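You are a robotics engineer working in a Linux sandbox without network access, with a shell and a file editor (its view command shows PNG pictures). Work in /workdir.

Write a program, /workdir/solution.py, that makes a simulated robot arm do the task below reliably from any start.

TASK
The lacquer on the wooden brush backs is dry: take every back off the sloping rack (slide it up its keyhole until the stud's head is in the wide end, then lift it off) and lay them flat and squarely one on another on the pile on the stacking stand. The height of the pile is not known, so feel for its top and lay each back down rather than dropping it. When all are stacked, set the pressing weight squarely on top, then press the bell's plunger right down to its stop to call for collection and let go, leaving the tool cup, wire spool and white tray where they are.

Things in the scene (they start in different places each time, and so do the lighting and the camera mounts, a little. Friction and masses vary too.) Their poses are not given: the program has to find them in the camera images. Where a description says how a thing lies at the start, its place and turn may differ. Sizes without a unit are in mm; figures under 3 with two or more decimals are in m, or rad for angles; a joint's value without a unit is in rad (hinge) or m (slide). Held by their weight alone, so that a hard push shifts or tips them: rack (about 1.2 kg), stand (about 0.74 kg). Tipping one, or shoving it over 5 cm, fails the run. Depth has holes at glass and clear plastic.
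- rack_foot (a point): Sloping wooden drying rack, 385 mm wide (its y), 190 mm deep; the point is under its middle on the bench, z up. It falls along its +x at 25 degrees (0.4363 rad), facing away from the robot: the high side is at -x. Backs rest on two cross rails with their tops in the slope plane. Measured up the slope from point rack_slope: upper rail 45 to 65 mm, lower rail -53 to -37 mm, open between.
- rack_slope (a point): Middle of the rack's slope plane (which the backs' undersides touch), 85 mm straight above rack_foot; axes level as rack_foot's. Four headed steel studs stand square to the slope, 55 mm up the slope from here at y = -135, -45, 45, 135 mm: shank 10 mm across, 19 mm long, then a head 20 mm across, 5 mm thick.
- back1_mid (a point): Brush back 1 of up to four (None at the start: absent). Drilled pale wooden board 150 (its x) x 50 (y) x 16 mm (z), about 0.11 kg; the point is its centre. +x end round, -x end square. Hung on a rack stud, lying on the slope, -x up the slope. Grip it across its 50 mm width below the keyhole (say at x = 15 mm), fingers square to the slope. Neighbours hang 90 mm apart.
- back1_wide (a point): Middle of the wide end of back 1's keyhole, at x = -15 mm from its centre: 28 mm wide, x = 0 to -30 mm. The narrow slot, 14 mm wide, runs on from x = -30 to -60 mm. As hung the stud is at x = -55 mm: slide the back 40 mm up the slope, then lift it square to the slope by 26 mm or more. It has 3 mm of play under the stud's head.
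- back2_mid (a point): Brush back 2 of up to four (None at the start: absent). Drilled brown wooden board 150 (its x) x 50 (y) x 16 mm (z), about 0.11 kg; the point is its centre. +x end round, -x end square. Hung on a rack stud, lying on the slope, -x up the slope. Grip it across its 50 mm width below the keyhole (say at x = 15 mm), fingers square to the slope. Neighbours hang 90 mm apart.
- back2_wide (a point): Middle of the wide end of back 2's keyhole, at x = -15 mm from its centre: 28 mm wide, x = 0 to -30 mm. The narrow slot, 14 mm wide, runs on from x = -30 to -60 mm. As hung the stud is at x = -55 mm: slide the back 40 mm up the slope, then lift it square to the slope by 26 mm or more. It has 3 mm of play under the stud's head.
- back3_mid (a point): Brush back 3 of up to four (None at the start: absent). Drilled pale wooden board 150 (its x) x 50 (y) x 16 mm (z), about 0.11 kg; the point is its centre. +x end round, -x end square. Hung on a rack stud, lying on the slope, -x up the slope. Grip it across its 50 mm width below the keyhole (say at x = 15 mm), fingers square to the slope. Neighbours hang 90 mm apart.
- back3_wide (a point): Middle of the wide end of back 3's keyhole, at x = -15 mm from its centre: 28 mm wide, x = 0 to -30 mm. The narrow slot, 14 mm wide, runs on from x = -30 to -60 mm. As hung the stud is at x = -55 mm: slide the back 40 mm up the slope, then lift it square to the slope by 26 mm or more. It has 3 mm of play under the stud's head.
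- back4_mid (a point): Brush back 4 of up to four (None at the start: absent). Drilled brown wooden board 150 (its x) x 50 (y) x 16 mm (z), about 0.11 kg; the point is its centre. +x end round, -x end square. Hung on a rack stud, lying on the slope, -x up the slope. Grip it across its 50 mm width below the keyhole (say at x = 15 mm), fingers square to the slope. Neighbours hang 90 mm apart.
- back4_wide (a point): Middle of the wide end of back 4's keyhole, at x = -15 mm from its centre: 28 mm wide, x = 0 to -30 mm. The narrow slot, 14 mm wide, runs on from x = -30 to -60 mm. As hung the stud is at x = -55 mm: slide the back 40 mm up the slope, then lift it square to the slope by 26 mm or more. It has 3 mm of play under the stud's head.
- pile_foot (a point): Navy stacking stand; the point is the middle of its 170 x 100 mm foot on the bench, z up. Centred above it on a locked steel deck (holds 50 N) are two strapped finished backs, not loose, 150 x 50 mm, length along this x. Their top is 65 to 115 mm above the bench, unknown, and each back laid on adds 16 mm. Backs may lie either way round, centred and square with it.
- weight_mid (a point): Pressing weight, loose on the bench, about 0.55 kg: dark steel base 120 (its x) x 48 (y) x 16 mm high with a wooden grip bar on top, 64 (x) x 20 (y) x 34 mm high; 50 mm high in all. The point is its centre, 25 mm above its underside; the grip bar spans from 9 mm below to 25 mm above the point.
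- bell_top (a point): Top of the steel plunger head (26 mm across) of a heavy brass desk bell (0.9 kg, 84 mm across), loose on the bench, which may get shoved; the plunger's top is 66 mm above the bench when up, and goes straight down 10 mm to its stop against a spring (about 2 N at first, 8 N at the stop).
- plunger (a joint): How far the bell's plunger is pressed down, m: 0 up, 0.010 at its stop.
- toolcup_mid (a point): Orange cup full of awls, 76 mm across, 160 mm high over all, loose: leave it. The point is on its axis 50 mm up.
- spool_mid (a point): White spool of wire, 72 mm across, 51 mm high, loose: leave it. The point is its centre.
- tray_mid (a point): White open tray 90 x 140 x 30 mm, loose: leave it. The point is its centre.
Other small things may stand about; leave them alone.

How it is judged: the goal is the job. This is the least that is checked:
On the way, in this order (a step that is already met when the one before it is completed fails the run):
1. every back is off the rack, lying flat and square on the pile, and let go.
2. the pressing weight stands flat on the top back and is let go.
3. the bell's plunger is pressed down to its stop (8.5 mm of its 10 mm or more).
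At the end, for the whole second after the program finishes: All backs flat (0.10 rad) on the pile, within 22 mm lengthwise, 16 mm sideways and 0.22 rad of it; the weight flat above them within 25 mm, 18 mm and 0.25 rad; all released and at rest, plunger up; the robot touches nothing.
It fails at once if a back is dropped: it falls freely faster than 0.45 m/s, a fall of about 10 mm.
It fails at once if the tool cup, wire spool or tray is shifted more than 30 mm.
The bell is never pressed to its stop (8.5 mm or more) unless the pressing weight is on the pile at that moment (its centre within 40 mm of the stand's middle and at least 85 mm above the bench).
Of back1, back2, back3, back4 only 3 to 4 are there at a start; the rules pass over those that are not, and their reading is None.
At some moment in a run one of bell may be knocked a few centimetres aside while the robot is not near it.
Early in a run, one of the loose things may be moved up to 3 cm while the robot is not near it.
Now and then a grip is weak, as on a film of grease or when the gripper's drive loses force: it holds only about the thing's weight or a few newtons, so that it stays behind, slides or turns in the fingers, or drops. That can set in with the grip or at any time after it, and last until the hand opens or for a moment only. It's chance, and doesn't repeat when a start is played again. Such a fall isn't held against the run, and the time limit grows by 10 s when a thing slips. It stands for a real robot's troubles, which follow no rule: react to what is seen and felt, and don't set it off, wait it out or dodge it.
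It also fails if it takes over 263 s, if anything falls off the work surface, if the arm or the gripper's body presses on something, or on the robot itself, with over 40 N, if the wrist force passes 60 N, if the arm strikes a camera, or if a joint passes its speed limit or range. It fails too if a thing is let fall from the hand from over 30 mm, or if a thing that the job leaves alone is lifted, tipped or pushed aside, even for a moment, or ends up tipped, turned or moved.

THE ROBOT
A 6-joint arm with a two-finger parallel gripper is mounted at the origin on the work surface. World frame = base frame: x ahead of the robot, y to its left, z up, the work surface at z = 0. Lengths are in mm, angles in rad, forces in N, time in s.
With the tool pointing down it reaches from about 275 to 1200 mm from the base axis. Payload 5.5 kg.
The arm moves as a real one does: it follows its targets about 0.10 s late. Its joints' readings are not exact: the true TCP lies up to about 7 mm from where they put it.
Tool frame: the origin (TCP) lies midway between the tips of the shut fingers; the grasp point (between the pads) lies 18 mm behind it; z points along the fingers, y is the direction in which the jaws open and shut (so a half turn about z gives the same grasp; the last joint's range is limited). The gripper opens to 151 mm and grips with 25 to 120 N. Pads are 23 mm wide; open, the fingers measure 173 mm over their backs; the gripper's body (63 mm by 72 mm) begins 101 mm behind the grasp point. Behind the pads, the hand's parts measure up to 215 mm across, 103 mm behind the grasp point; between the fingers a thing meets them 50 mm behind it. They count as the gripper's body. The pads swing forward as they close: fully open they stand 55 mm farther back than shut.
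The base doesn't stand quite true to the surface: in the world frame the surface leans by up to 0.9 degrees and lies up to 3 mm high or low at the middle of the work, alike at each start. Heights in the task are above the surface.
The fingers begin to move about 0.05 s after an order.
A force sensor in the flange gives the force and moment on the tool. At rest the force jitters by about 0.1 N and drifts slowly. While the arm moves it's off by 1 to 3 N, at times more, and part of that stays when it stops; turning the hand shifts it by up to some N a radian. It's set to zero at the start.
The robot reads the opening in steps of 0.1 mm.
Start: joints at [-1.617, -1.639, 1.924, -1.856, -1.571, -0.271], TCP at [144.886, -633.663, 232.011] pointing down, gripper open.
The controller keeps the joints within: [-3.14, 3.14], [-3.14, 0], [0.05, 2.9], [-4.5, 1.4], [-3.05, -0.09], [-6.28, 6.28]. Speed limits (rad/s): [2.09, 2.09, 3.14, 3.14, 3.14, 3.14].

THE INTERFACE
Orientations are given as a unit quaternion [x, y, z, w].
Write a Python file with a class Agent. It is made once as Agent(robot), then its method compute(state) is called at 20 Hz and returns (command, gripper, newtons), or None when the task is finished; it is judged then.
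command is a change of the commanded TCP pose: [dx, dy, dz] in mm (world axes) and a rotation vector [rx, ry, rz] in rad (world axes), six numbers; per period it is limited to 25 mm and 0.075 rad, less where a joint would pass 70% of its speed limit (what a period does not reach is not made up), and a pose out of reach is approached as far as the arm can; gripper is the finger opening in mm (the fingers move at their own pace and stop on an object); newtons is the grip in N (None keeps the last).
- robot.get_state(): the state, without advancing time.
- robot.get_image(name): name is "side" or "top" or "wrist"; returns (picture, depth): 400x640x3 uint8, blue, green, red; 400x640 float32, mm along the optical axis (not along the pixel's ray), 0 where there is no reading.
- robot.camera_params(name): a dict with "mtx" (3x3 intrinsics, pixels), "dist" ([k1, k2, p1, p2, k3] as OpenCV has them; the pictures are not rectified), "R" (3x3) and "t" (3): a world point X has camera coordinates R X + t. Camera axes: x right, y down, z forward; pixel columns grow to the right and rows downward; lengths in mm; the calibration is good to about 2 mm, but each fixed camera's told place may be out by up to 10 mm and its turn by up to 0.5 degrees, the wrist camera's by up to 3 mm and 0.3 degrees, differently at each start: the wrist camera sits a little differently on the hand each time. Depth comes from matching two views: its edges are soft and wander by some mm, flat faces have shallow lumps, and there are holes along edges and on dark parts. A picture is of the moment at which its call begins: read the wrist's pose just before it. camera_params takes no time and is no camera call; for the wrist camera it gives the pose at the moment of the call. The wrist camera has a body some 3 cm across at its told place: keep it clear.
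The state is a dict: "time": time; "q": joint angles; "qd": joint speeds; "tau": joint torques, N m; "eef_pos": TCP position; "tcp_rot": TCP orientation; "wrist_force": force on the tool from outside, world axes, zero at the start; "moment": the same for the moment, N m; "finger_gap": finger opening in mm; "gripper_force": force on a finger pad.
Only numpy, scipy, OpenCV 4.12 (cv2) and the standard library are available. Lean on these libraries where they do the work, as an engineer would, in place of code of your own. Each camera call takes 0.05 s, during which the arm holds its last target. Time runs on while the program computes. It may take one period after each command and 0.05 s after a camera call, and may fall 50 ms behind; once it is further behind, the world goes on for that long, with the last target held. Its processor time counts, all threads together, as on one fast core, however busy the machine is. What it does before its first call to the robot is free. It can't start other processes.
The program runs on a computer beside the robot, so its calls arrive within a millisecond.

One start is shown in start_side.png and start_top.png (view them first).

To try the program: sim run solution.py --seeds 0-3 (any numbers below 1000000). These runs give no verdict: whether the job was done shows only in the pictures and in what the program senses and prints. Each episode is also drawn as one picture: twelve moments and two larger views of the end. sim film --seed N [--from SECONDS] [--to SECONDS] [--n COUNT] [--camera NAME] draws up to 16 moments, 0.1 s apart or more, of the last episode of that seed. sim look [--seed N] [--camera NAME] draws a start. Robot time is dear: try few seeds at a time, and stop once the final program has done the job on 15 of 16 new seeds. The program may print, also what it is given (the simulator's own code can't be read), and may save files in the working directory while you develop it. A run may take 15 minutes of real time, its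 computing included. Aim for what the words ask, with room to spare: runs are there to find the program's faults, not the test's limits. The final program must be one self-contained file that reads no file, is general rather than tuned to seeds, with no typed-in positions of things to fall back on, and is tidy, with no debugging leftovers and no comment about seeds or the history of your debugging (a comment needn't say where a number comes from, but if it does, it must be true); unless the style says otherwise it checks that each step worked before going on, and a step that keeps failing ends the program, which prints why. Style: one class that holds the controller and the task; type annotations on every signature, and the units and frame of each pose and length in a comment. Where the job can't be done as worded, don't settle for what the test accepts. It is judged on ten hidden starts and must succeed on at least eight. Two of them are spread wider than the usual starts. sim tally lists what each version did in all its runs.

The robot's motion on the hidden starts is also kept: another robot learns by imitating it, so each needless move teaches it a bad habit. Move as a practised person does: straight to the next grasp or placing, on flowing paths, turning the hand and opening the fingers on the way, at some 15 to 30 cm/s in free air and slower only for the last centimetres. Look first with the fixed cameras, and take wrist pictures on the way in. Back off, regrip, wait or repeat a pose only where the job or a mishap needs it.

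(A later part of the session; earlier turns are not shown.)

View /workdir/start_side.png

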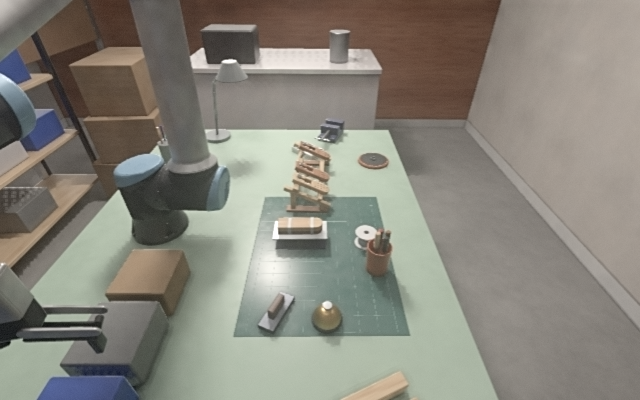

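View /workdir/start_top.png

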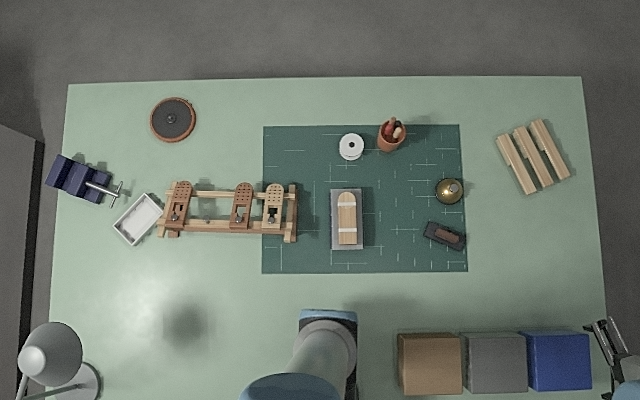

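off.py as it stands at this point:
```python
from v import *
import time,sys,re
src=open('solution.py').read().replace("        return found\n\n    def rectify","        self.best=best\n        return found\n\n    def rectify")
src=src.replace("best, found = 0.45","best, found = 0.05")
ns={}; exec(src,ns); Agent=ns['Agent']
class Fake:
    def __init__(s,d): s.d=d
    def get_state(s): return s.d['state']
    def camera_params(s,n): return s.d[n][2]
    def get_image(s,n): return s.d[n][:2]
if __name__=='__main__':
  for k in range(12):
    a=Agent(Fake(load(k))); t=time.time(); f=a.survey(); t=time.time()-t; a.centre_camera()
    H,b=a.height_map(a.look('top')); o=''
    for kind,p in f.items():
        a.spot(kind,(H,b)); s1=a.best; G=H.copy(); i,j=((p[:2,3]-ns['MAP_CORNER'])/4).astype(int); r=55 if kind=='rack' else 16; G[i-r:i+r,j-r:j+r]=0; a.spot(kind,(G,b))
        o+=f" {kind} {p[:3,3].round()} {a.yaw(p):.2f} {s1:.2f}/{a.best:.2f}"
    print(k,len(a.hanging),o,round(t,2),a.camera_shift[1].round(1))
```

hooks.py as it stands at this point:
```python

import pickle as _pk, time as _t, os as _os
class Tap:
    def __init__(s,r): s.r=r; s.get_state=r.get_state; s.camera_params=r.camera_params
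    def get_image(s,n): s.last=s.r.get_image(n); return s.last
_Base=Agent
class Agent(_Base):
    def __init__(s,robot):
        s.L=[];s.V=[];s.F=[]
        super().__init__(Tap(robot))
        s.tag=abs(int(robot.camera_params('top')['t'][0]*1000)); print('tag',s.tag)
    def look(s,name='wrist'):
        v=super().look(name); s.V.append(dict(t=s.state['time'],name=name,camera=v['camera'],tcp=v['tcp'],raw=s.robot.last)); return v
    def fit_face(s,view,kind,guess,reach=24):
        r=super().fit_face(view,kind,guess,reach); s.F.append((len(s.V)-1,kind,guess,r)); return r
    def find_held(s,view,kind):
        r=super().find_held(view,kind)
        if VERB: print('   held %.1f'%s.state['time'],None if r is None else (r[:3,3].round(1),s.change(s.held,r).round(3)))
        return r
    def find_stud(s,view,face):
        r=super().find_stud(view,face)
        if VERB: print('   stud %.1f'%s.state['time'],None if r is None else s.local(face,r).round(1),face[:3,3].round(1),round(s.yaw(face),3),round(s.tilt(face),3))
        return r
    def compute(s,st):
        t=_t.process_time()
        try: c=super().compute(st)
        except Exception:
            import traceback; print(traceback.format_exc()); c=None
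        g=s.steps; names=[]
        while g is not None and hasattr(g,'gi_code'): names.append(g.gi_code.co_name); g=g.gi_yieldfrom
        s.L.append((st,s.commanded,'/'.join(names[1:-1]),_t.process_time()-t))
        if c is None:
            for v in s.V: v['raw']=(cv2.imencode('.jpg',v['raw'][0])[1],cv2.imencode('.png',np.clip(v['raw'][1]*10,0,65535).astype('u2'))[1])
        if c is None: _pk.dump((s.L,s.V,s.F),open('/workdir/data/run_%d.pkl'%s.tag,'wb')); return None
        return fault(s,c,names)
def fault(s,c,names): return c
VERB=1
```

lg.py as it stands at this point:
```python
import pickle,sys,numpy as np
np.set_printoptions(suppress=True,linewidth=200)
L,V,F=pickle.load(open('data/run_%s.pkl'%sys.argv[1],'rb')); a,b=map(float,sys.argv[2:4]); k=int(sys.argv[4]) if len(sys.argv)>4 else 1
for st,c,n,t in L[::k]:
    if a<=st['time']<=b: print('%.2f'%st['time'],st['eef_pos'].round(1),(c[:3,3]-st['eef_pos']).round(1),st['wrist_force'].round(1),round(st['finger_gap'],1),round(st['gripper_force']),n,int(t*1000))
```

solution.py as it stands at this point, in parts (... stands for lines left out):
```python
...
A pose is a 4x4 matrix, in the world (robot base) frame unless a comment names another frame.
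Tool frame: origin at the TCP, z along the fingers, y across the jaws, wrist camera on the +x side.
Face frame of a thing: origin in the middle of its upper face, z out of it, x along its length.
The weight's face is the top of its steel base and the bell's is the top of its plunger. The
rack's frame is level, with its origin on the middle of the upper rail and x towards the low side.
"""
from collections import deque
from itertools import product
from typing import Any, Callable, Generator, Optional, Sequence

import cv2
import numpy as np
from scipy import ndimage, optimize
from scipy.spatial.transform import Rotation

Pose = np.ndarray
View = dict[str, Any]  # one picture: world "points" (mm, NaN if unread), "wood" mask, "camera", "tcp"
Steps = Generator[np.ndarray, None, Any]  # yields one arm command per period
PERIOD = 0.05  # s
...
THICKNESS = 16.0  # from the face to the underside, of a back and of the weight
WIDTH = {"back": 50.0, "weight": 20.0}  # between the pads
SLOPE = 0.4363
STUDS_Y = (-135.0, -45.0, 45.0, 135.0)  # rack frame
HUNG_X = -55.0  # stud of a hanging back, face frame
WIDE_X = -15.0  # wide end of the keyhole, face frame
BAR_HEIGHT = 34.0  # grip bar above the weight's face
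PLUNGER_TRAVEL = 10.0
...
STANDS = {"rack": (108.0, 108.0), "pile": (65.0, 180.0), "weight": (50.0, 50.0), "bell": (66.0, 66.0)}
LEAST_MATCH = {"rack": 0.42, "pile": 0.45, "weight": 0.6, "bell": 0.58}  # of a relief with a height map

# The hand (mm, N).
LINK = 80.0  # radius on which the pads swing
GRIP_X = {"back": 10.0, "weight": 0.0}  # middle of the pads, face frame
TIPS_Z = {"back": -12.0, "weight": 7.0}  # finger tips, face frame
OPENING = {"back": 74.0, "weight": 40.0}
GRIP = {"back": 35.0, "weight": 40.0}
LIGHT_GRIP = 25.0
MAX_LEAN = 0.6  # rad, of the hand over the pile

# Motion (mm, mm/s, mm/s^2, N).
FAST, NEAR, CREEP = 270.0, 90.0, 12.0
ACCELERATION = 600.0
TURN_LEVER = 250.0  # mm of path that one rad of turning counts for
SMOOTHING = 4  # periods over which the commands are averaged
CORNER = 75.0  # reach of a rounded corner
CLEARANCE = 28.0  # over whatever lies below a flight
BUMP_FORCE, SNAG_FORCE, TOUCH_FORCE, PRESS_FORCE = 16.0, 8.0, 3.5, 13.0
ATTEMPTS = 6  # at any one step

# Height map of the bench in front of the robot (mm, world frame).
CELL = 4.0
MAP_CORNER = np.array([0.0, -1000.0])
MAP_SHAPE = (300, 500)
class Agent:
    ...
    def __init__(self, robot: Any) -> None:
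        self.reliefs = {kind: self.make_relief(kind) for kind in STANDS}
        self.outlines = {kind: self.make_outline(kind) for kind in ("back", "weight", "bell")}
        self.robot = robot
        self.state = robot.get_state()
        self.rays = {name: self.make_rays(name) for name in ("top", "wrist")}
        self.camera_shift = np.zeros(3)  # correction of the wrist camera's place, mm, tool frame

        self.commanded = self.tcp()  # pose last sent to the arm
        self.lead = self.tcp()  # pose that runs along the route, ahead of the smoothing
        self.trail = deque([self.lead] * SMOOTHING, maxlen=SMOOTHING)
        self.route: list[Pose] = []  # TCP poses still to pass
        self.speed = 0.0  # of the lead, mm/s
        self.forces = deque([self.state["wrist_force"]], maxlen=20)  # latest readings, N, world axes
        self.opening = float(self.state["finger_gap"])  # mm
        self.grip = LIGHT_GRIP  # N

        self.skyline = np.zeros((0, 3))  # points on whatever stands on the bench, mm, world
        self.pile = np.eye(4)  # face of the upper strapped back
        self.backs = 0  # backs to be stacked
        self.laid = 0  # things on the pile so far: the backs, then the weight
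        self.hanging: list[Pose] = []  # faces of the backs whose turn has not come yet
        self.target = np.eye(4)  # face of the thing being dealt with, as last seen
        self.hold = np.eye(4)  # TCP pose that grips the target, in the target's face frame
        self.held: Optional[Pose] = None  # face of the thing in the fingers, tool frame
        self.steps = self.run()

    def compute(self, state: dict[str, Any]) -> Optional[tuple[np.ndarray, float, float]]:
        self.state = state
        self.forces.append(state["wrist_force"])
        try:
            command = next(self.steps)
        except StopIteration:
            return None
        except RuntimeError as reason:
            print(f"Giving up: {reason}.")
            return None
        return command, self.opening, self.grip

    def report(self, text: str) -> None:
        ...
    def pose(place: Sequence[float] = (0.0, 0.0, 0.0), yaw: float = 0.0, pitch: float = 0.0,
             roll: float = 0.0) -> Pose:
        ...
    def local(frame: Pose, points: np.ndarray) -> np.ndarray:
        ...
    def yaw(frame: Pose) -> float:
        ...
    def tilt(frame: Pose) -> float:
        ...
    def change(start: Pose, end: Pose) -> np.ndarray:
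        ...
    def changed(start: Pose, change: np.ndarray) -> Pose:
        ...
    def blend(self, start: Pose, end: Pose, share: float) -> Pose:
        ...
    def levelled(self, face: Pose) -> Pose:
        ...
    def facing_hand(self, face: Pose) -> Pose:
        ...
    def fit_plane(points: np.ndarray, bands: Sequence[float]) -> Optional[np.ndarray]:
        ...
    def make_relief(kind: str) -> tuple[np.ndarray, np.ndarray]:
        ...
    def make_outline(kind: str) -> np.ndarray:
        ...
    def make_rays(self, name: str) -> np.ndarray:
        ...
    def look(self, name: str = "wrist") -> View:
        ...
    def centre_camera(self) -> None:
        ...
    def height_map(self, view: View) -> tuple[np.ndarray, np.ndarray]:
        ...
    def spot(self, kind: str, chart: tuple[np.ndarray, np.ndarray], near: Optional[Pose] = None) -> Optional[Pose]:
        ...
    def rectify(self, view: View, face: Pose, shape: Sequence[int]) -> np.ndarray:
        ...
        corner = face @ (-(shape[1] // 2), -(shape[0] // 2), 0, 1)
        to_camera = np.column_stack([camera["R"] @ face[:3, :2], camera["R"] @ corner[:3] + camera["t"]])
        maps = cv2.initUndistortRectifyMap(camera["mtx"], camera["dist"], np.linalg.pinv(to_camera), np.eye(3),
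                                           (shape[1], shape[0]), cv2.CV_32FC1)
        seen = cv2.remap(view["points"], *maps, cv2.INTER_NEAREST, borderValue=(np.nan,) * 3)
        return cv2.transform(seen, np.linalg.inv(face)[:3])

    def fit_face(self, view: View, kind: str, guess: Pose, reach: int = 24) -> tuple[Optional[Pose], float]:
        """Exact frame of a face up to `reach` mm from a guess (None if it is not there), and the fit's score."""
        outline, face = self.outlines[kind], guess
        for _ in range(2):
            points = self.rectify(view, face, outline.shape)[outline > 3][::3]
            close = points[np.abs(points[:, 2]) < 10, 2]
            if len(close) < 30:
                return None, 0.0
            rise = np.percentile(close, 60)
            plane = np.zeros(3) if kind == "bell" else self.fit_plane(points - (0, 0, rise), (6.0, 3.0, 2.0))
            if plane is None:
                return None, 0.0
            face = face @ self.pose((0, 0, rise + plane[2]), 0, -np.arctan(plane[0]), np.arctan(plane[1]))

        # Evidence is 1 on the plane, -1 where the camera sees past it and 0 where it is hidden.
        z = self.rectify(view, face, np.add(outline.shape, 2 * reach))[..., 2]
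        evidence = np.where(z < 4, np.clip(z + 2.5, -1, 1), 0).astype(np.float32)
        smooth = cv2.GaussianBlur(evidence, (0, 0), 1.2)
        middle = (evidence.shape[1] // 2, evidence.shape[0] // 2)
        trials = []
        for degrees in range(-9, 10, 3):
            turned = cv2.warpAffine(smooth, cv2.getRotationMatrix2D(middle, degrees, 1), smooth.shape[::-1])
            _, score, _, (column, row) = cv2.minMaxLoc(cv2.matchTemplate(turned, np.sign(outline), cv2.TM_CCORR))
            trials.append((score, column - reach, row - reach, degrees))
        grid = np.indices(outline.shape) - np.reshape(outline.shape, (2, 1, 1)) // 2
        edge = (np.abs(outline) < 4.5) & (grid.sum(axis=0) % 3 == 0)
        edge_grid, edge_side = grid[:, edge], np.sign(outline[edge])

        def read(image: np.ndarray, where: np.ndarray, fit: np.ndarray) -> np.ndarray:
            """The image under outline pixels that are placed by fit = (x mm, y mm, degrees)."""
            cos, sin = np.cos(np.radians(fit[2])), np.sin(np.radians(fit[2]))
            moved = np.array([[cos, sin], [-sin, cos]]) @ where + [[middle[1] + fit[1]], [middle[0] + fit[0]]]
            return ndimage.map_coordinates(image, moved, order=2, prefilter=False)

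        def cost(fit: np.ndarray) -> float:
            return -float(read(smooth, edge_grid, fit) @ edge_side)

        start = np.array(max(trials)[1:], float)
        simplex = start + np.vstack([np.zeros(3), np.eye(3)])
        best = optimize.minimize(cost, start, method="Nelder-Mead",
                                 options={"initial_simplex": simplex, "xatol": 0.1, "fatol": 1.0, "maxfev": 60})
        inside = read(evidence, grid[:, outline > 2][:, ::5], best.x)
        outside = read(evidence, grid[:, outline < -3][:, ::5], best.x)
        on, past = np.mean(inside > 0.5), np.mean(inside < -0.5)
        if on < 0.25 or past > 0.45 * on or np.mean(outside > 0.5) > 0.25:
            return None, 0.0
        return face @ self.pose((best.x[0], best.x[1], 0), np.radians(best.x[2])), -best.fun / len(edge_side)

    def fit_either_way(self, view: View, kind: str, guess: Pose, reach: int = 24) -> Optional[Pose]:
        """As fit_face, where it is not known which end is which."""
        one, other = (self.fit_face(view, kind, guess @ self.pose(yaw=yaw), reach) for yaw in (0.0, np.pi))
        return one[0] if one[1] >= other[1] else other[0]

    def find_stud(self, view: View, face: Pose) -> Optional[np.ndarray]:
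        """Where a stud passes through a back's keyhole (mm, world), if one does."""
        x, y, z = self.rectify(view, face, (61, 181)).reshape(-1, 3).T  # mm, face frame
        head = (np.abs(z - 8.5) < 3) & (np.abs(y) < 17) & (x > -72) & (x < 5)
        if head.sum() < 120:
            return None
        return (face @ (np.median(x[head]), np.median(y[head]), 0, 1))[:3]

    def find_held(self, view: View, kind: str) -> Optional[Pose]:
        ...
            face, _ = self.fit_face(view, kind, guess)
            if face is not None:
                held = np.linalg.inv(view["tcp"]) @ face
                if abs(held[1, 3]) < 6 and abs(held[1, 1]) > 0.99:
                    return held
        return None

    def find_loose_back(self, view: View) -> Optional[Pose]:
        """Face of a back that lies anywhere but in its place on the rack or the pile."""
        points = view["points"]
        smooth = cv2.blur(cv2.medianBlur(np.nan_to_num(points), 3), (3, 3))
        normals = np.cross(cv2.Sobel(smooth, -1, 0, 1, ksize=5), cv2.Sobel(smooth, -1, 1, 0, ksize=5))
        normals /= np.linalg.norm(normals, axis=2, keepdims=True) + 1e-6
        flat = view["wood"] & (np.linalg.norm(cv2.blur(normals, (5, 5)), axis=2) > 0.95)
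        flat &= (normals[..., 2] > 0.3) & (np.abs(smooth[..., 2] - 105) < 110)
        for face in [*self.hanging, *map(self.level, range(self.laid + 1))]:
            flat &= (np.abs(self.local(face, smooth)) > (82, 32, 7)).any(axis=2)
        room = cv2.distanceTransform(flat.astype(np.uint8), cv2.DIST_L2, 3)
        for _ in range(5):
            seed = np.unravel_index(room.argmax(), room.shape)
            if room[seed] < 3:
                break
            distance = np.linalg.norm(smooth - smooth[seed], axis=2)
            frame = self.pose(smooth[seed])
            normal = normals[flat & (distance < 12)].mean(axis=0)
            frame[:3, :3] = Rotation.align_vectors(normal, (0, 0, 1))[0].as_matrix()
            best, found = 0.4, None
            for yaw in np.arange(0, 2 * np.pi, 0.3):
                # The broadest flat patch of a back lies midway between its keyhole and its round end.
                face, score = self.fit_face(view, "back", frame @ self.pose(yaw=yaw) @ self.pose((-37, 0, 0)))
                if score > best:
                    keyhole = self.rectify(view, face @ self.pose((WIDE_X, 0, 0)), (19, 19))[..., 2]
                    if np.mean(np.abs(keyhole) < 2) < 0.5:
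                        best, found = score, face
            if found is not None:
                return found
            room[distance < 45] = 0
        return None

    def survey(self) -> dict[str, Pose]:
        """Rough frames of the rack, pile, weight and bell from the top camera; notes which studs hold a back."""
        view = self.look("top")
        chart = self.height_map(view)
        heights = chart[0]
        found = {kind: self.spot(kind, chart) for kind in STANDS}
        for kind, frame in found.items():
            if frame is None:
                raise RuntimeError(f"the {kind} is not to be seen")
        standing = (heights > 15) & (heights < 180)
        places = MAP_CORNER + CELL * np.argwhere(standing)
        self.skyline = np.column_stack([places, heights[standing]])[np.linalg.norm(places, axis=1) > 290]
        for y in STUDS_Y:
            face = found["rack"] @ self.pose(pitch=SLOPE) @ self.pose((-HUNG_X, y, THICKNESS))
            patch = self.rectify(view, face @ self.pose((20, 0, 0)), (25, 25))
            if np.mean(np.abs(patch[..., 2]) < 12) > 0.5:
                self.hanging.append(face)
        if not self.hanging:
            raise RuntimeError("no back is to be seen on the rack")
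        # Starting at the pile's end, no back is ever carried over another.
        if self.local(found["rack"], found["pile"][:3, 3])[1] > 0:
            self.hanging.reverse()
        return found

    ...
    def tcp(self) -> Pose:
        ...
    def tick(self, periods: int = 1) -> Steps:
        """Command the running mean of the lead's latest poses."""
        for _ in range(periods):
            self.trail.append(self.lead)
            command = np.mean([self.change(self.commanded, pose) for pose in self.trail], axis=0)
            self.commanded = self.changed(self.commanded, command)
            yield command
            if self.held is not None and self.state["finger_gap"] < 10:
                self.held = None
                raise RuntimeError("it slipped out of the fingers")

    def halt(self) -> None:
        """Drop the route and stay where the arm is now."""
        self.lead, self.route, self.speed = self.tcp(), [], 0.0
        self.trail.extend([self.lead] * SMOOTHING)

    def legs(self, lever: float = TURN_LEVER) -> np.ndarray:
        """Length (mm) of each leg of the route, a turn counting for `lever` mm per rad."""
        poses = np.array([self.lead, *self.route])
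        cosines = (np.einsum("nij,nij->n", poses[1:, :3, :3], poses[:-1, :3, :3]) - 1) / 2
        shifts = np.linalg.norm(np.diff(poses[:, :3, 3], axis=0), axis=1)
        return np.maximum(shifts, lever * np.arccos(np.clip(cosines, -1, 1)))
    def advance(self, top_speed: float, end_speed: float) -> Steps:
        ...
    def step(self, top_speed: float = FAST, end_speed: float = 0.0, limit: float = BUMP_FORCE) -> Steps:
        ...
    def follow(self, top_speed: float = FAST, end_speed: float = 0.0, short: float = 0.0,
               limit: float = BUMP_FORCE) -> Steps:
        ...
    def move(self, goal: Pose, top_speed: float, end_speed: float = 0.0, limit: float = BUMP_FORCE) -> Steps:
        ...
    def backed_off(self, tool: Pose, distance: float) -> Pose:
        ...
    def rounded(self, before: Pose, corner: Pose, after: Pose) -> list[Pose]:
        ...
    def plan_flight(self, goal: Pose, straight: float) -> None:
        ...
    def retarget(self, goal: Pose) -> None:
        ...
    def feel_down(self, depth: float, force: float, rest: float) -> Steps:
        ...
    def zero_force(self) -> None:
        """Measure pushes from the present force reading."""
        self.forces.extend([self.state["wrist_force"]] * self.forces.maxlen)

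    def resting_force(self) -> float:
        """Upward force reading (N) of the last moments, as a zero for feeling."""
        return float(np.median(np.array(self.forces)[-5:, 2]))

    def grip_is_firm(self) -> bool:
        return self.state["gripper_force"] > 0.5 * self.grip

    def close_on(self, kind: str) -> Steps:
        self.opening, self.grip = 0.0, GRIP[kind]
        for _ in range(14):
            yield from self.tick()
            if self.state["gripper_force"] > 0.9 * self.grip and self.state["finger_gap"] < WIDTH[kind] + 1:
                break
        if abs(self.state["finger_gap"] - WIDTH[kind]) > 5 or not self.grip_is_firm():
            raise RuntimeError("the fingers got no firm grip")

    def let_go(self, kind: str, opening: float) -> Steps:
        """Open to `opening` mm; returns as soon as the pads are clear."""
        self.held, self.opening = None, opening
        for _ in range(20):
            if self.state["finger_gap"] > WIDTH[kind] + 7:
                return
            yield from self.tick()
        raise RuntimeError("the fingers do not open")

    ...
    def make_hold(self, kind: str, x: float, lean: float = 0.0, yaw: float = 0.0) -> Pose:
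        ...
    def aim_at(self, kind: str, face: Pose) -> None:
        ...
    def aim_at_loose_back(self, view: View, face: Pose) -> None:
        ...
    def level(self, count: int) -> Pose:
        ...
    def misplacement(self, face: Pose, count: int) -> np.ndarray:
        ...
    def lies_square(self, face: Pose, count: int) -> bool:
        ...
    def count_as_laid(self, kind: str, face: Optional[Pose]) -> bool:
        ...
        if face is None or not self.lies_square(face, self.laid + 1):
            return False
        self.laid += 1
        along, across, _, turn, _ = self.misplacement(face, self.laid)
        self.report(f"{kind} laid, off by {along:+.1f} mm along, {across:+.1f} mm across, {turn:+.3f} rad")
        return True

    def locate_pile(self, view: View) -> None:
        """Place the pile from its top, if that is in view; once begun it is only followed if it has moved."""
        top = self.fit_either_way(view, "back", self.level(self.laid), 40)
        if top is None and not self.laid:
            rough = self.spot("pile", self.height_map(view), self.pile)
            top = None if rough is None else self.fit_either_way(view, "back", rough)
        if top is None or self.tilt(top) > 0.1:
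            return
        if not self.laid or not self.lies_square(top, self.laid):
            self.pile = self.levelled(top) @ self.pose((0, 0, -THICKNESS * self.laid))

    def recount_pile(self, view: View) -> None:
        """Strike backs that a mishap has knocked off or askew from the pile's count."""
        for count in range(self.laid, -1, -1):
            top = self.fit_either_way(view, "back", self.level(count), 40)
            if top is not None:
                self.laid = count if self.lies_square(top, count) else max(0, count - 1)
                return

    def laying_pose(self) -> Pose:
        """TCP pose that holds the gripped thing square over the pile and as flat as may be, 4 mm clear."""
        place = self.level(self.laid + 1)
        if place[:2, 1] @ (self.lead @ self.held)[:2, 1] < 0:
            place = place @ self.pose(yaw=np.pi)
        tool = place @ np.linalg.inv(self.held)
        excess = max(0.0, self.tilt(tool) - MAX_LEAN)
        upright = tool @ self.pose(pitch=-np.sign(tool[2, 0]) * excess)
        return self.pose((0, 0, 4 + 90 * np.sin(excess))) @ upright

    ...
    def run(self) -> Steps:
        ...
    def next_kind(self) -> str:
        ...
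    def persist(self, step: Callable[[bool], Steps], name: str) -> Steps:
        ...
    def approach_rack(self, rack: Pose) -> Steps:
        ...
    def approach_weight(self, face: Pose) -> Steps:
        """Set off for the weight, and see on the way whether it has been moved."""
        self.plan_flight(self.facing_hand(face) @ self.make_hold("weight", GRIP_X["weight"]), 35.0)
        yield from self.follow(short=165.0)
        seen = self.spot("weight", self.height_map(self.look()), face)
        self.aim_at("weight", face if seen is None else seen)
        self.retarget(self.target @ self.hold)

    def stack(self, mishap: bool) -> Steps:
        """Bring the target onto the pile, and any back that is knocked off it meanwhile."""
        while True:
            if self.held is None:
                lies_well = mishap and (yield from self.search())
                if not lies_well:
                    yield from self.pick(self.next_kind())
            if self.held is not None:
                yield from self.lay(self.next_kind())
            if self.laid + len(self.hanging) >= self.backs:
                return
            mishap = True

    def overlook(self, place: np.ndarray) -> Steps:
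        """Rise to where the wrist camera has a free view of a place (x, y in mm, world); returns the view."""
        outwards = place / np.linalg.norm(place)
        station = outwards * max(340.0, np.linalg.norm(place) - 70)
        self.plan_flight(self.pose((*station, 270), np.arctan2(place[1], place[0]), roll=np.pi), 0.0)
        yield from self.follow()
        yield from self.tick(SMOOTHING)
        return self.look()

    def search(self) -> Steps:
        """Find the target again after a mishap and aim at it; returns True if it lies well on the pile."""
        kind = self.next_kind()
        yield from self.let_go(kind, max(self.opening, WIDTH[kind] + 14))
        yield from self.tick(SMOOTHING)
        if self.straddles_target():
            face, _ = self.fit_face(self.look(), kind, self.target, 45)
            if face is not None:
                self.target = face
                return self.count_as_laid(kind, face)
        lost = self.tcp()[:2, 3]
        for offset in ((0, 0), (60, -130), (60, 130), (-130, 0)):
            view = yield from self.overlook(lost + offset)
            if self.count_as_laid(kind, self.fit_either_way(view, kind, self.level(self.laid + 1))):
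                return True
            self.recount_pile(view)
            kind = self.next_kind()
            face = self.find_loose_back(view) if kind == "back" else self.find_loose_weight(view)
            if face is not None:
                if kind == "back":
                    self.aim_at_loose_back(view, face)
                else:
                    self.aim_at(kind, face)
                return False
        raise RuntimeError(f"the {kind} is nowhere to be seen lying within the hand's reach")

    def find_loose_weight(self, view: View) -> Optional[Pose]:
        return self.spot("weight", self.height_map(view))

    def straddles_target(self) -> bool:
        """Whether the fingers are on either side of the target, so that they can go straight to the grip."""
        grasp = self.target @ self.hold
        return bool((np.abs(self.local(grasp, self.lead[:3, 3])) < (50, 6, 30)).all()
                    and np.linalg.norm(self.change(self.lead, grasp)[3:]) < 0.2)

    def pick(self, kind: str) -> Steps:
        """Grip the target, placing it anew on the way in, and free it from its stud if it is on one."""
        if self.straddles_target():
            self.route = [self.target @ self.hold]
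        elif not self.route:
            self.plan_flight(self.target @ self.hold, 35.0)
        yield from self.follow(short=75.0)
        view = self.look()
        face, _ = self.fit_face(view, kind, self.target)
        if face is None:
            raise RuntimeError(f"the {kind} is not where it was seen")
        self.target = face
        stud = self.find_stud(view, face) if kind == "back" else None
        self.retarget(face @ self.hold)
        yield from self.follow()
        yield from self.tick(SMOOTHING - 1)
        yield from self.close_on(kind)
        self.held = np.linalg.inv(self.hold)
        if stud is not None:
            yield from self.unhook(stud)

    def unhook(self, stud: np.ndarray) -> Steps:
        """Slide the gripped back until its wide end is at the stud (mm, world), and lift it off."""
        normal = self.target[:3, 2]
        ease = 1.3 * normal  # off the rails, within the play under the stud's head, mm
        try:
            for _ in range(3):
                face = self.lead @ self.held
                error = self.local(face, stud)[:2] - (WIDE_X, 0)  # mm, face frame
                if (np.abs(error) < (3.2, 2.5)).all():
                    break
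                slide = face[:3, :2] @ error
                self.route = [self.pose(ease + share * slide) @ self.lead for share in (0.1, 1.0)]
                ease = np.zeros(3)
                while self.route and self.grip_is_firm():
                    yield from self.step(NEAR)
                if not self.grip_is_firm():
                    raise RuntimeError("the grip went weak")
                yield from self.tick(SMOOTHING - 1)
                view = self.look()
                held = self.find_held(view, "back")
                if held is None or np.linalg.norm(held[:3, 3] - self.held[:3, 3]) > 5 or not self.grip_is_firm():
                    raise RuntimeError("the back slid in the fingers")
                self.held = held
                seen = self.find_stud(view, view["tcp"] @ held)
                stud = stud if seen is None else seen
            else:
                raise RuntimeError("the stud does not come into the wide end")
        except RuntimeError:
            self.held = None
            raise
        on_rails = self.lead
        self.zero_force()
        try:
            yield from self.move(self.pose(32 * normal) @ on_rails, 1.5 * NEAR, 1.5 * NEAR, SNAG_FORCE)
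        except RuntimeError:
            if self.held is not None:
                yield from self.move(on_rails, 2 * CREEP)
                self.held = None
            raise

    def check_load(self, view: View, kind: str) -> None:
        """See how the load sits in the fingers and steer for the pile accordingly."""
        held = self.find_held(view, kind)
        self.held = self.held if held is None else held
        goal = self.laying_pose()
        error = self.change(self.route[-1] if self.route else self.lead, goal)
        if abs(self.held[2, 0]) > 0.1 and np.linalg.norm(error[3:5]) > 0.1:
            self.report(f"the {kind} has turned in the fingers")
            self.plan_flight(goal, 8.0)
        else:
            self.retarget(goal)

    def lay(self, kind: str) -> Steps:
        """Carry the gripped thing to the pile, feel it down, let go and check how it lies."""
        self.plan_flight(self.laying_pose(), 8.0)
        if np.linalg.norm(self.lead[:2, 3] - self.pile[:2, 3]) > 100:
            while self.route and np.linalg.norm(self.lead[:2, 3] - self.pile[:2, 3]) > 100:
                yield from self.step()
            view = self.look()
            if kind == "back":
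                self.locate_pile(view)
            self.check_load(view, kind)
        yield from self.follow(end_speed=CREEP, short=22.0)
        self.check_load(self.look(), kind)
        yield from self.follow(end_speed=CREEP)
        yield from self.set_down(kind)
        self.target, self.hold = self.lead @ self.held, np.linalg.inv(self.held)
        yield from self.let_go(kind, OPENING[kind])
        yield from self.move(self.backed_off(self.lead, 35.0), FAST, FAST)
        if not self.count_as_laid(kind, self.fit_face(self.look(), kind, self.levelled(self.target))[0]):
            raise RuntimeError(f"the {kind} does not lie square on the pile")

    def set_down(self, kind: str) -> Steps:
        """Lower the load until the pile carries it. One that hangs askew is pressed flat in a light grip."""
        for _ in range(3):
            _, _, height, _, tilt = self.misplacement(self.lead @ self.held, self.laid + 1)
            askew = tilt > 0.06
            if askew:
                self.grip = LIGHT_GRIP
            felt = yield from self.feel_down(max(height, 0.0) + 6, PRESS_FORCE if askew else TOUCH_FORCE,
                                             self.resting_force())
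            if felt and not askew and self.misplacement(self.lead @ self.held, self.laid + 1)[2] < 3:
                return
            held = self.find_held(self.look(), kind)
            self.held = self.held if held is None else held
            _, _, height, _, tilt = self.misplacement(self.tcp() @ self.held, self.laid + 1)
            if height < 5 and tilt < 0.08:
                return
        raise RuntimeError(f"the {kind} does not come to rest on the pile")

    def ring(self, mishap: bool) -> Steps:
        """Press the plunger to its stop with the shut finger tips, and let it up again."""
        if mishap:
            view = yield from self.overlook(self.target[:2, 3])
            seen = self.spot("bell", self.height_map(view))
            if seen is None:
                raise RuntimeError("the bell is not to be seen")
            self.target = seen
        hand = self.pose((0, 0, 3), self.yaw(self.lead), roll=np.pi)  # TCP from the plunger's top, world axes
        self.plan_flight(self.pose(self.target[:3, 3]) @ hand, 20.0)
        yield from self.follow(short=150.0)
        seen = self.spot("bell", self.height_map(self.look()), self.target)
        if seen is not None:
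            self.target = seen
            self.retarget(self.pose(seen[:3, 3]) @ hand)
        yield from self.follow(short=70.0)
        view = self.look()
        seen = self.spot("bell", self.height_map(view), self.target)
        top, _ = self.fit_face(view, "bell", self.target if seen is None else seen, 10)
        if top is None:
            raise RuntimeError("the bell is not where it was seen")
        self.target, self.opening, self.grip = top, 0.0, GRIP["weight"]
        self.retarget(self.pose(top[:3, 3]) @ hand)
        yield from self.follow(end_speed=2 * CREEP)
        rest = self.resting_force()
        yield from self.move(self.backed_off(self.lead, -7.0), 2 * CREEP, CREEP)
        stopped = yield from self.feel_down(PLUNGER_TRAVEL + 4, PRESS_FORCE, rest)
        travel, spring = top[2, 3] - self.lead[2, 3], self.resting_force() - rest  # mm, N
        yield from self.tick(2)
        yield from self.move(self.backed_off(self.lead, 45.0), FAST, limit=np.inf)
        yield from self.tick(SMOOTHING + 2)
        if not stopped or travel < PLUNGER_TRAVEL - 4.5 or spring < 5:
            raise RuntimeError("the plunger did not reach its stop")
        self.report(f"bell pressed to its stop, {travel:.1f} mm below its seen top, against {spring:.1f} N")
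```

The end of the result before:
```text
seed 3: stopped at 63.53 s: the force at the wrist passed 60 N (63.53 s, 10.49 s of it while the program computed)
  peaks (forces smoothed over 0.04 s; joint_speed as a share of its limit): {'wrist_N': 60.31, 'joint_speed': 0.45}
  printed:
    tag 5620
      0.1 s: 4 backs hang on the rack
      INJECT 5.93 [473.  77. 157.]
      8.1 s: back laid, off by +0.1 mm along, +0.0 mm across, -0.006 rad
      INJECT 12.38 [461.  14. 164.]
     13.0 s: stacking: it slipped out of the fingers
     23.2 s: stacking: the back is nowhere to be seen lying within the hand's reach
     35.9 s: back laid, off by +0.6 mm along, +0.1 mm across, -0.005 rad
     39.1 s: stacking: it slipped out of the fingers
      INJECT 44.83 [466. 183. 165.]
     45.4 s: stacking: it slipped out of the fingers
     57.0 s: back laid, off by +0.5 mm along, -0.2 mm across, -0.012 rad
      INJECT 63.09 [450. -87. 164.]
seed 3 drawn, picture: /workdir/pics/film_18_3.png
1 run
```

```bash
cd /workdir; sim film --seed 3 --from 12.2 --to 63.5 --n 16 --camera wrist; sim film --seed 3 --from 62.9 --to 63.5 --n 6 --camera wrist
```

View /workdir/pics/film_18_3.png

```text
picture: /workdir/pics/part_0_3.png
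picture: /workdir/pics/part_1_3.png
```

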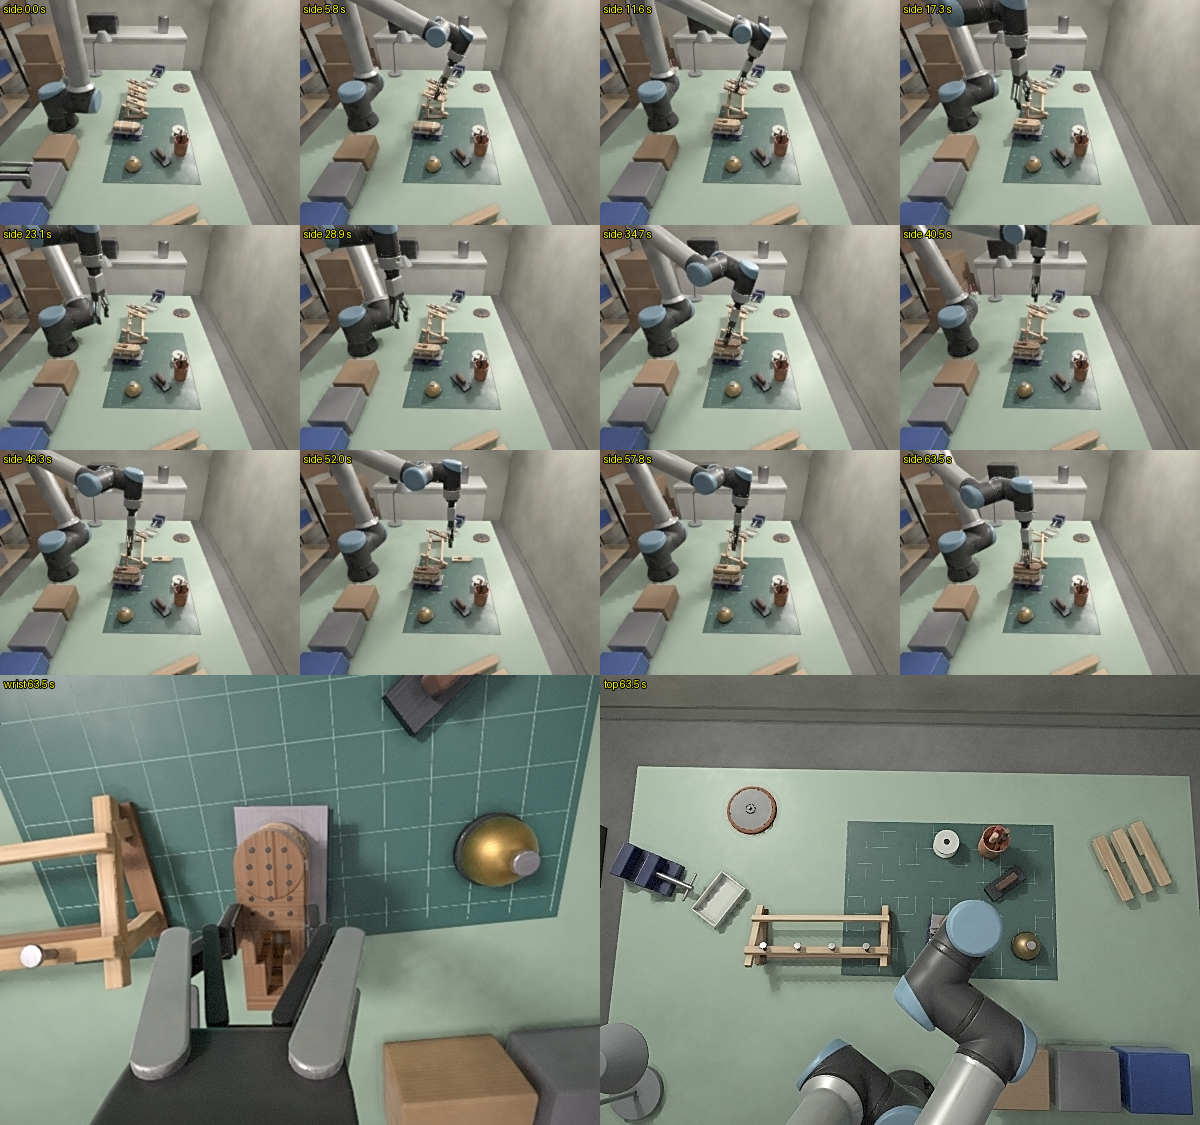

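View /workdir/pics/part_0_3.png

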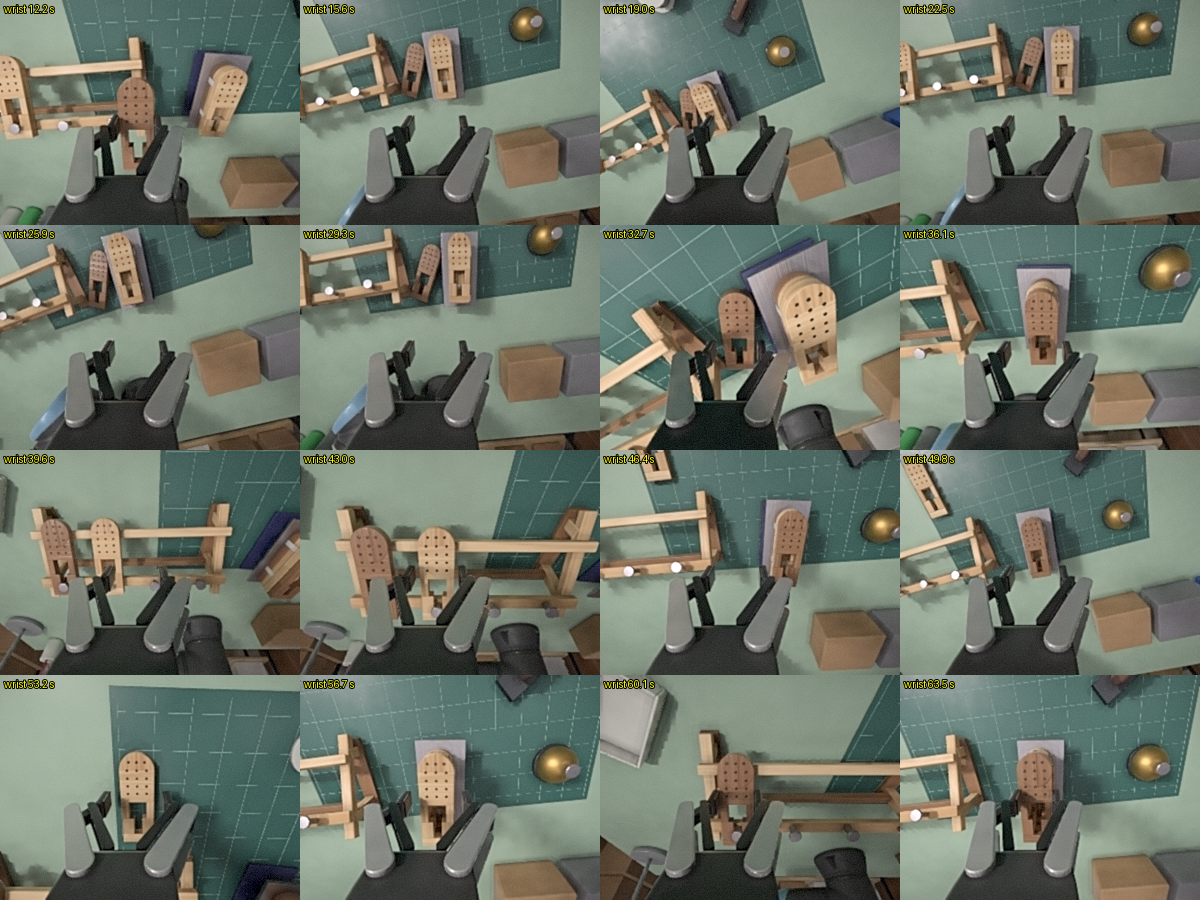

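```bash
cd /workdir; python3 - <<'E'
s=open('solution.py').read()
def rep(a,b):
    global s
    assert s.count(a)==1,a
    s=s.replace(a,b)
def sect(a,b,new):
    global s
    i=s.index(a); j=s.index(b,i); s=s[:i]+new+s[j:]
rep('''GRIP = {"back": 35.0, "weight": 40.0}
LIGHT_GRIP = 25.0
''','''GRIP = 25.0  # ample for these loads, and light enough to yield in a collision
''')
rep("        self.grip = LIGHT_GRIP  # N\n","        self.firm = False  # whether the pads have kept their force since they closed\n")
rep("self.opening, self.grip\n","self.opening, GRIP\n")
sect("    def find_loose_back(","    def survey(",'''    def find_loose_back(self, view: View) -> Optional[Pose]:
        """Face of a back that lies anywhere but in its place on the rack or the pile."""
        smooth = cv2.blur(cv2.medianBlur(cv2.patchNaNs(view["points"].copy()), 3), (3, 3))[::2, ::2].copy()
        normals = np.cross(cv2.Sobel(smooth, -1, 0, 1), cv2.Sobel(smooth, -1, 1, 0))
        normals /= np.linalg.norm(normals, axis=2, keepdims=True) + 1e-6
        wood = cv2.medianBlur(view["wood"].astype(np.uint8), 7)[::2, ::2] > 0
        flat = wood & (np.linalg.norm(cv2.blur(normals, (3, 3)), axis=2) > 0.95)
        flat &= (normals[..., 2] > 0.3) & (np.abs(smooth[..., 2] - 105) < 110)
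        for face in [*self.hanging, *map(self.level, range(self.laid + 1))]:
            flat[flat] = (np.abs(self.local(face, smooth[flat])) > (82, 32, 7)).any(axis=1)
        room = cv2.distanceTransform(flat.astype(np.uint8), cv2.DIST_L2, 3)
        patches, count = ndimage.label(room > 2)
        camera = view["camera"]
        best, found = 0.3, None
        for seed in ndimage.maximum_position(room, patches, range(1, count + 1)) if count else ():
            pixel = 2 * (camera["R"] @ smooth[seed] + camera["t"])[2] / camera["mtx"][0, 0]  # mm
            if not 9 < room[seed] * pixel < 32 or np.linalg.norm(smooth[seed][:2] - view["tcp"][:2, 3]) > 480:
                continue
            frame = self.pose(smooth[seed])
            normal = np.median(normals[patches == patches[seed]], axis=0)
            frame[:3, :3] = Rotation.align_vectors(normal, (0, 0, 1))[0].as_matrix()
            for yaw in np.arange(0, 2 * np.pi, 0.3):
                # The broadest flat patch of a back lies midway between its keyhole and its round end.
                face, score = self.fit_face(view, "back", frame @ self.pose(yaw=yaw) @ self.pose((-37, 0, 0)))
                if score > best:
                    keyhole = self.rectify(view, face @ self.pose((WIDE_X, 0, 0)), (19, 19))[..., 2]
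                    if np.mean(np.abs(keyhole) < 2) < 0.5:
                        best, found = score, face
        return found

    def find_loose_weight(self, view: View) -> Optional[Pose]:
        """Face of the weight, whether it stands on the bench or askew on the pile."""
        face = self.spot("weight", self.height_map(view))
        if face is not None and self.fit_face(view, "weight", face)[0] is not None:
            return face
        fits = [self.fit_face(view, "weight", self.level(self.laid + 1) @ self.pose(yaw=yaw), 45)
                for yaw in np.arange(-0.9, 1.0, 0.3)]
        return max(fits, key=itemgetter(1))[0]

''')
rep("from itertools import product\n","from itertools import product\nfrom operator import itemgetter\n")
sect("    def fit_either_way(","    def find_stud(",'''    def fit_level(self, view: View, kind: str, count: int) -> Optional[Pose]:
        """Face, either way round, of the thing at a level of the pile, if it is in plain view."""
        fits = [self.fit_face(view, kind, self.level(count) @ self.pose(yaw=yaw), 40) for yaw in (0.0, np.pi)]
        face, score = max(fits, key=itemgetter(1))
        return face if score > 0.5 else None

''')
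sect("    def locate_pile(","    def laying_pose(",'''    def locate_pile(self, view: View) -> None:
        """Place the pile from its top, if that is in view; once begun it is only followed if it has moved."""
        top = self.fit_level(view, "back", self.laid)
        if top is not None and self.tilt(top) < 0.1 and not (self.laid and self.lies_square(top, self.laid)):
            self.pile = self.levelled(top) @ self.pose((0, 0, -THICKNESS * self.laid))

    def recount_pile(self, view: View) -> None:
        """Strike backs that a mishap has knocked off or askew from the pile's count."""
        for count in range(self.laid, -1, -1):
            top = self.fit_level(view, "back", count)
            if top is not None:
                self.laid = count if self.lies_square(top, count) else max(0, count - 1)
                return

''')
rep('''        standing = (heights > 15)''','''        fits = [self.fit_face(view, "back", found["pile"] @ self.pose(yaw=yaw), noise=8.0) for yaw in (0.0, np.pi)]
        top = max(fits, key=itemgetter(1))[0]
        if top is not None:
            found["pile"] = self.levelled(top)
        standing = (heights > 15)''')
rep('''guess: Pose, reach: int = 24) -> tuple[Optional[Pose], float]:
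        """Exact frame of a face up to `reach` mm from a guess (None if it is not there), and the fit's score."""''','''guess: Pose, reach: int = 24,
                 noise: float = 2.5) -> tuple[Optional[Pose], float]:
        """Exact frame of a face up to `reach` mm from a guess (None if it is not there), and the fit's score.

        Points within `noise` mm of the face's plane count as lying on it.
        """''')
rep("self.fit_plane(points - (0, 0, rise), (6.0, 3.0, 2.0))","self.fit_plane(points - (0, 0, rise), (6.0, noise, noise))")
rep("np.where(z < 4, np.clip(z + 2.5, -1, 1), 0)","np.where(z < 1.6 * noise, np.clip(z + noise, -1, 1), 0)")
sect("            command = np.mean(","    def halt(",'''            command = np.mean([self.change(self.commanded, pose) for pose in self.trail], axis=0)
            command /= max(1.0, np.linalg.norm(command[:3]) / MAX_SHIFT, np.linalg.norm(command[3:]) / MAX_TURN)
            self.commanded = self.changed(self.commanded, command)
            yield command
            if self.held is not None:
                self.watch_grip()

    def watch_grip(self) -> None:
        """Fail when the load leaves the fingers, and at the moment when the pads lose their force."""
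        gone = self.state["finger_gap"] < WIDTH[self.next_kind()] - 8
        if gone or (self.firm and self.state["gripper_force"] < 0.5 * GRIP):
            self.firm = False
            self.held = None if gone else self.held
            if self.speed < 2 * NEAR:
                self.halt()
            raise RuntimeError("the load slipped out of the fingers" if gone else "the grip went weak")

''')
rep("ACCELERATION = 600.0\n","ACCELERATION = 600.0\nMAX_SHIFT, MAX_TURN = 18.0, 0.06  # mm and rad per period, well within what the arm follows\n")
sect("    def grip_is_firm(","    def let_go(",'''    def close_on(self, kind: str) -> Steps:
        self.opening = 0.0
        for _ in range(12):
            yield from self.tick()
            if self.state["gripper_force"] > 0.8 * GRIP and -5 < self.state["finger_gap"] - WIDTH[kind] < 1:
                self.held, self.firm = np.linalg.inv(self.hold), True
                return
        raise RuntimeError("the fingers got no firm grip")

''')
rep("        self.held = np.linalg.inv(self.hold)\n","")
rep('''                while self.route and self.grip_is_firm():
                    yield from self.step(NEAR)
                if not self.grip_is_firm():
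                    raise RuntimeError("the grip went weak")
''','''                yield from self.follow(NEAR)
''')
rep(" > 5 or not self.grip_is_firm():"," > 5:")
sect("    def stack(self","    def overlook(",'''    def stack(self, mishap: bool) -> Steps:
        """Bring the target onto the pile, and any back that is knocked off it meanwhile."""
        if self.held is not None:
            yield from self.review_load(self.next_kind())
        while True:
            if self.held is None:
                lies_well = mishap and (yield from self.search())
                if not lies_well:
                    yield from self.pick(self.next_kind())
            if self.held is not None:
                yield from self.lay(self.next_kind())
            if self.laid + len(self.hanging) >= self.backs:
                return
            mishap = True

    def review_load(self, kind: str) -> Steps:
        """After a mishap on the way, see how the load sits; a weakly held one that is barely lifted is put back."""
        self.see_load(self.look(), kind)
        start = self.target @ np.linalg.inv(self.held)  # TCP pose with the load where it was picked up
        way = self.change(self.lead, start)
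        if not self.firm and self.tilt(self.target) < 0.1 and np.linalg.norm(way[:2]) < 20:
            yield from self.move(self.pose((0, 0, min(0.0, way[2] + 4))) @ self.lead, NEAR, CREEP, SNAG_FORCE)
            yield from self.feel_down(5.0, TOUCH_FORCE, self.resting_force())
            self.held = None

''')
sect("        if self.straddles_target():\n            face, _","    def straddles_target(",'''        view, lost = self.look(), self.tcp()[:2, 3]
        face, _ = self.fit_face(view, kind, self.target, 45)
        if face is not None:
            self.target = face
            return self.count_as_laid(kind, face)
        for offset in (None, (0, 0), (60, -130), (60, 130), (-130, 0)):  # of the place looked at, mm, world
            if offset is not None:
                view = yield from self.overlook(lost + offset)
            if self.count_as_laid(kind, self.fit_level(view, kind, self.laid + 1)):
                return True
            self.recount_pile(view)
            kind = self.next_kind()
            face = self.find_loose_back(view) if kind == "back" else self.find_loose_weight(view)
            if face is not None:
                if kind == "back":
                    self.aim_at_loose_back(view, face)
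                else:
                    self.aim_at(kind, face)
                return False
        raise RuntimeError(f"the {kind} is nowhere to be seen lying so that it can be gripped")

''')
rep("max(self.opening, WIDTH[kind] + 14))","self.opening or OPENING[kind])")
rep('''    def check_load(self''','''    def see_load(self, view: View, kind: str) -> None:
        held = self.find_held(view, kind)
        self.held = self.held if held is None else held

    def check_load(self''')
rep('''        held = self.find_held(view, kind)
        self.held = self.held if held is None else held
        goal''','''        self.see_load(view, kind)
        goal''')
rep('''            held = self.find_held(self.look(), kind)
            self.held = self.held if held is None else held
''','''            self.see_load(self.look(), kind)
''')
rep('''            if askew:
                self.grip = LIGHT_GRIP
''','')
rep("is pressed flat in a light grip","is pressed flat")
rep('self.target, self.opening, self.grip = top, 0.0, GRIP["weight"]','self.target, self.opening = top, 0.0')
rep('''        yield from self.follow(end_speed=CREEP)
        yield from self.set_down''','''        yield from self.follow(0.75 * NEAR, CREEP, limit=SNAG_FORCE)
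        yield from self.set_down''')
rep("        self.target, self.hold = self.lead @ self.held, np.linalg.inv(self.held)\n","""        self.target = self.lead @ self.held
        self.hold = self.make_hold(kind, GRIP_X[kind], yaw=0.0 if self.held[0, 0] > 0 else np.pi)
""")
open('solution.py','w').write(s)
h=open('hooks.py').read()
h=h.replace("    def find_stud","""    def fit_level(s,view,kind,count):
        r=super().fit_level(view,kind,count)
        if VERB or not s.laid: print('   level %.1f'%s.state['time'],count,[round(float(f[3][1]),2) for f in s.F[-2:]],None if r is None else s.misplacement(r,count).round(2))
        return r
    def find_stud""")
h=h.replace("import pickle as","np.set_printoptions(suppress=True,linewidth=200)\nimport pickle as").replace("if VERB: print('   held","if VERB or r is None or np.abs(s.change(s.held,r)/[2,2,2,.04,.04,.04]).max()>1: print('   held")
open('hooks.py','w').write(h)
E
python3 off.py | cut -c1-100
(cat solution.py hooks.py inj.py; echo "PLAN={0:(400,49.97,200),1:(130,56,4),2:(75,56,4),3:(30,51,3),4:(110,26,4)}") > dev.py; sim run dev.py --seeds 3-4
```

```text
0 4  rack [468. 244. 116.] -0.16 0.76/0.42 pile [ 451. -104.  100.] -0.20 0.83/0.45 weight [ 512. -2
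1 3  rack [588. 116. 111.] 0.16 0.63/0.42 pile [ 568. -242.   85.] -0.13 0.70/0.45 weight [ 544. -40
2 4  rack [596. 140. 117.] -0.16 0.75/0.42 pile [ 602. -212.  110.] 0.01 0.64/0.45 weight [ 448. -32
3 4  rack [416. 240. 115.] 0.04 0.77/0.42 pile [ 434. -110.   88.] -0.10 0.77/0.45 weight [ 628. -28
4 4  rack [512. 144. 101.] -0.16 0.80/0.42 pile [ 462. -209.   86.] 0.18 0.74/0.45 weight [ 484. -43
5 3  rack [552. 120. 105.] -0.08 0.75/0.42 pile [ 541. -250.   98.] -0.13 0.68/0.45 weight [ 536. -4
6 3  rack [444. 188. 110.] -0.04 0.70/0.42 pile [ 471. -154.   77.] -0.18 0.80/0.45 weight [ 508. -3
7 4  rack [496. 144. 110.] -0.08 0.79/0.42 pile [ 501. -205.   92.] -0.15 0.76/0.45 weight [ 460. -4
8 4  rack [560. 112. 117.] 0.08 0.83/0.42 pile [ 574. -236.   89.] -0.16 0.73/0.45 weight [ 524. -40
9 4  rack [616. 112. 112.] 0.08 0.75/0.42 pile [ 605. -223.  109.] 0.25 0.63/0.45 weight [ 540. -396
10 4  rack [540. 220. 110.] -0.12 0.77/0.42 pile [ 489. -105.   77.] 0.19 0.77/0.45 weight [ 408. -4
11 4  rack [440. 128. 112.] -0.16 0.83/0.42 pile [ 483. -217.   91.] -0.14 0.73/0.45 weight [ 416. -
seed 3: ran (1.5 s, 0.15 s of it while the program computed)
  peaks (forces smoothed over 0.04 s; joint_speed as a share of its limit): {'wrist_N': 0.04, 'joint_speed': 0.0}
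  printed:
    tag 5620
    Traceback (most recent call last):
      File "/workdir/dev.py", line 970, in compute
        try: c=super().compute(st)
               ~~~~~~~~~~~~~~~^^^^
      File "/workdir/dev.py", line 98, in compute
        command = next(self.steps)
      File "/workdir/dev.py", line 683, in run
        found = self.survey()
      File "/workdir/dev.py", line 434, in survey
        fits = [self.fit_face(view, "back", found["pile"] @ self.pose(yaw=yaw), noise=8.0) for yaw in (0.0, np.pi)]
                ~~~~~~~~~~~~~^^^^^^^^^^^^^^^^^^^^^^^^^^^^^^^^^^^^^^^^^^^^^^^^^^^^^^^^^^^^^
    TypeError: Agent.fit_face() got an unexpected keyword argument 'noise'
seed 4: ran (1.47 s, 0.12 s of it while the program computed)
  peaks (forces smoothed over 0.04 s; joint_speed as a share of its limit): {'wrist_N': 0.04, 'joint_speed': 0.0}
  printed:
    tag 11253
    Traceback (most recent call last):
      File "/workdir/dev.py", line 970, in compute
        try: c=super().compute(st)
               ~~~~~~~~~~~~~~~^^^^
      File "/workdir/dev.py", line 98, in compute
        command = next(self.steps)
      File "/workdir/dev.py", line 683, in run
        found = self.survey()
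      File "/workdir/dev.py", line 434, in survey
        fits = [self.fit_face(view, "back", found["pile"] @ self.pose(yaw=yaw), noise=8.0) for yaw in (0.0, np.pi)]
                ~~~~~~~~~~~~~^^^^^^^^^^^^^^^^^^^^^^^^^^^^^^^^^^^^^^^^^^^^^^^^^^^^^^^^^^^^^
    TypeError: Agent.fit_face() got an unexpected keyword argument 'noise'
2 run
```

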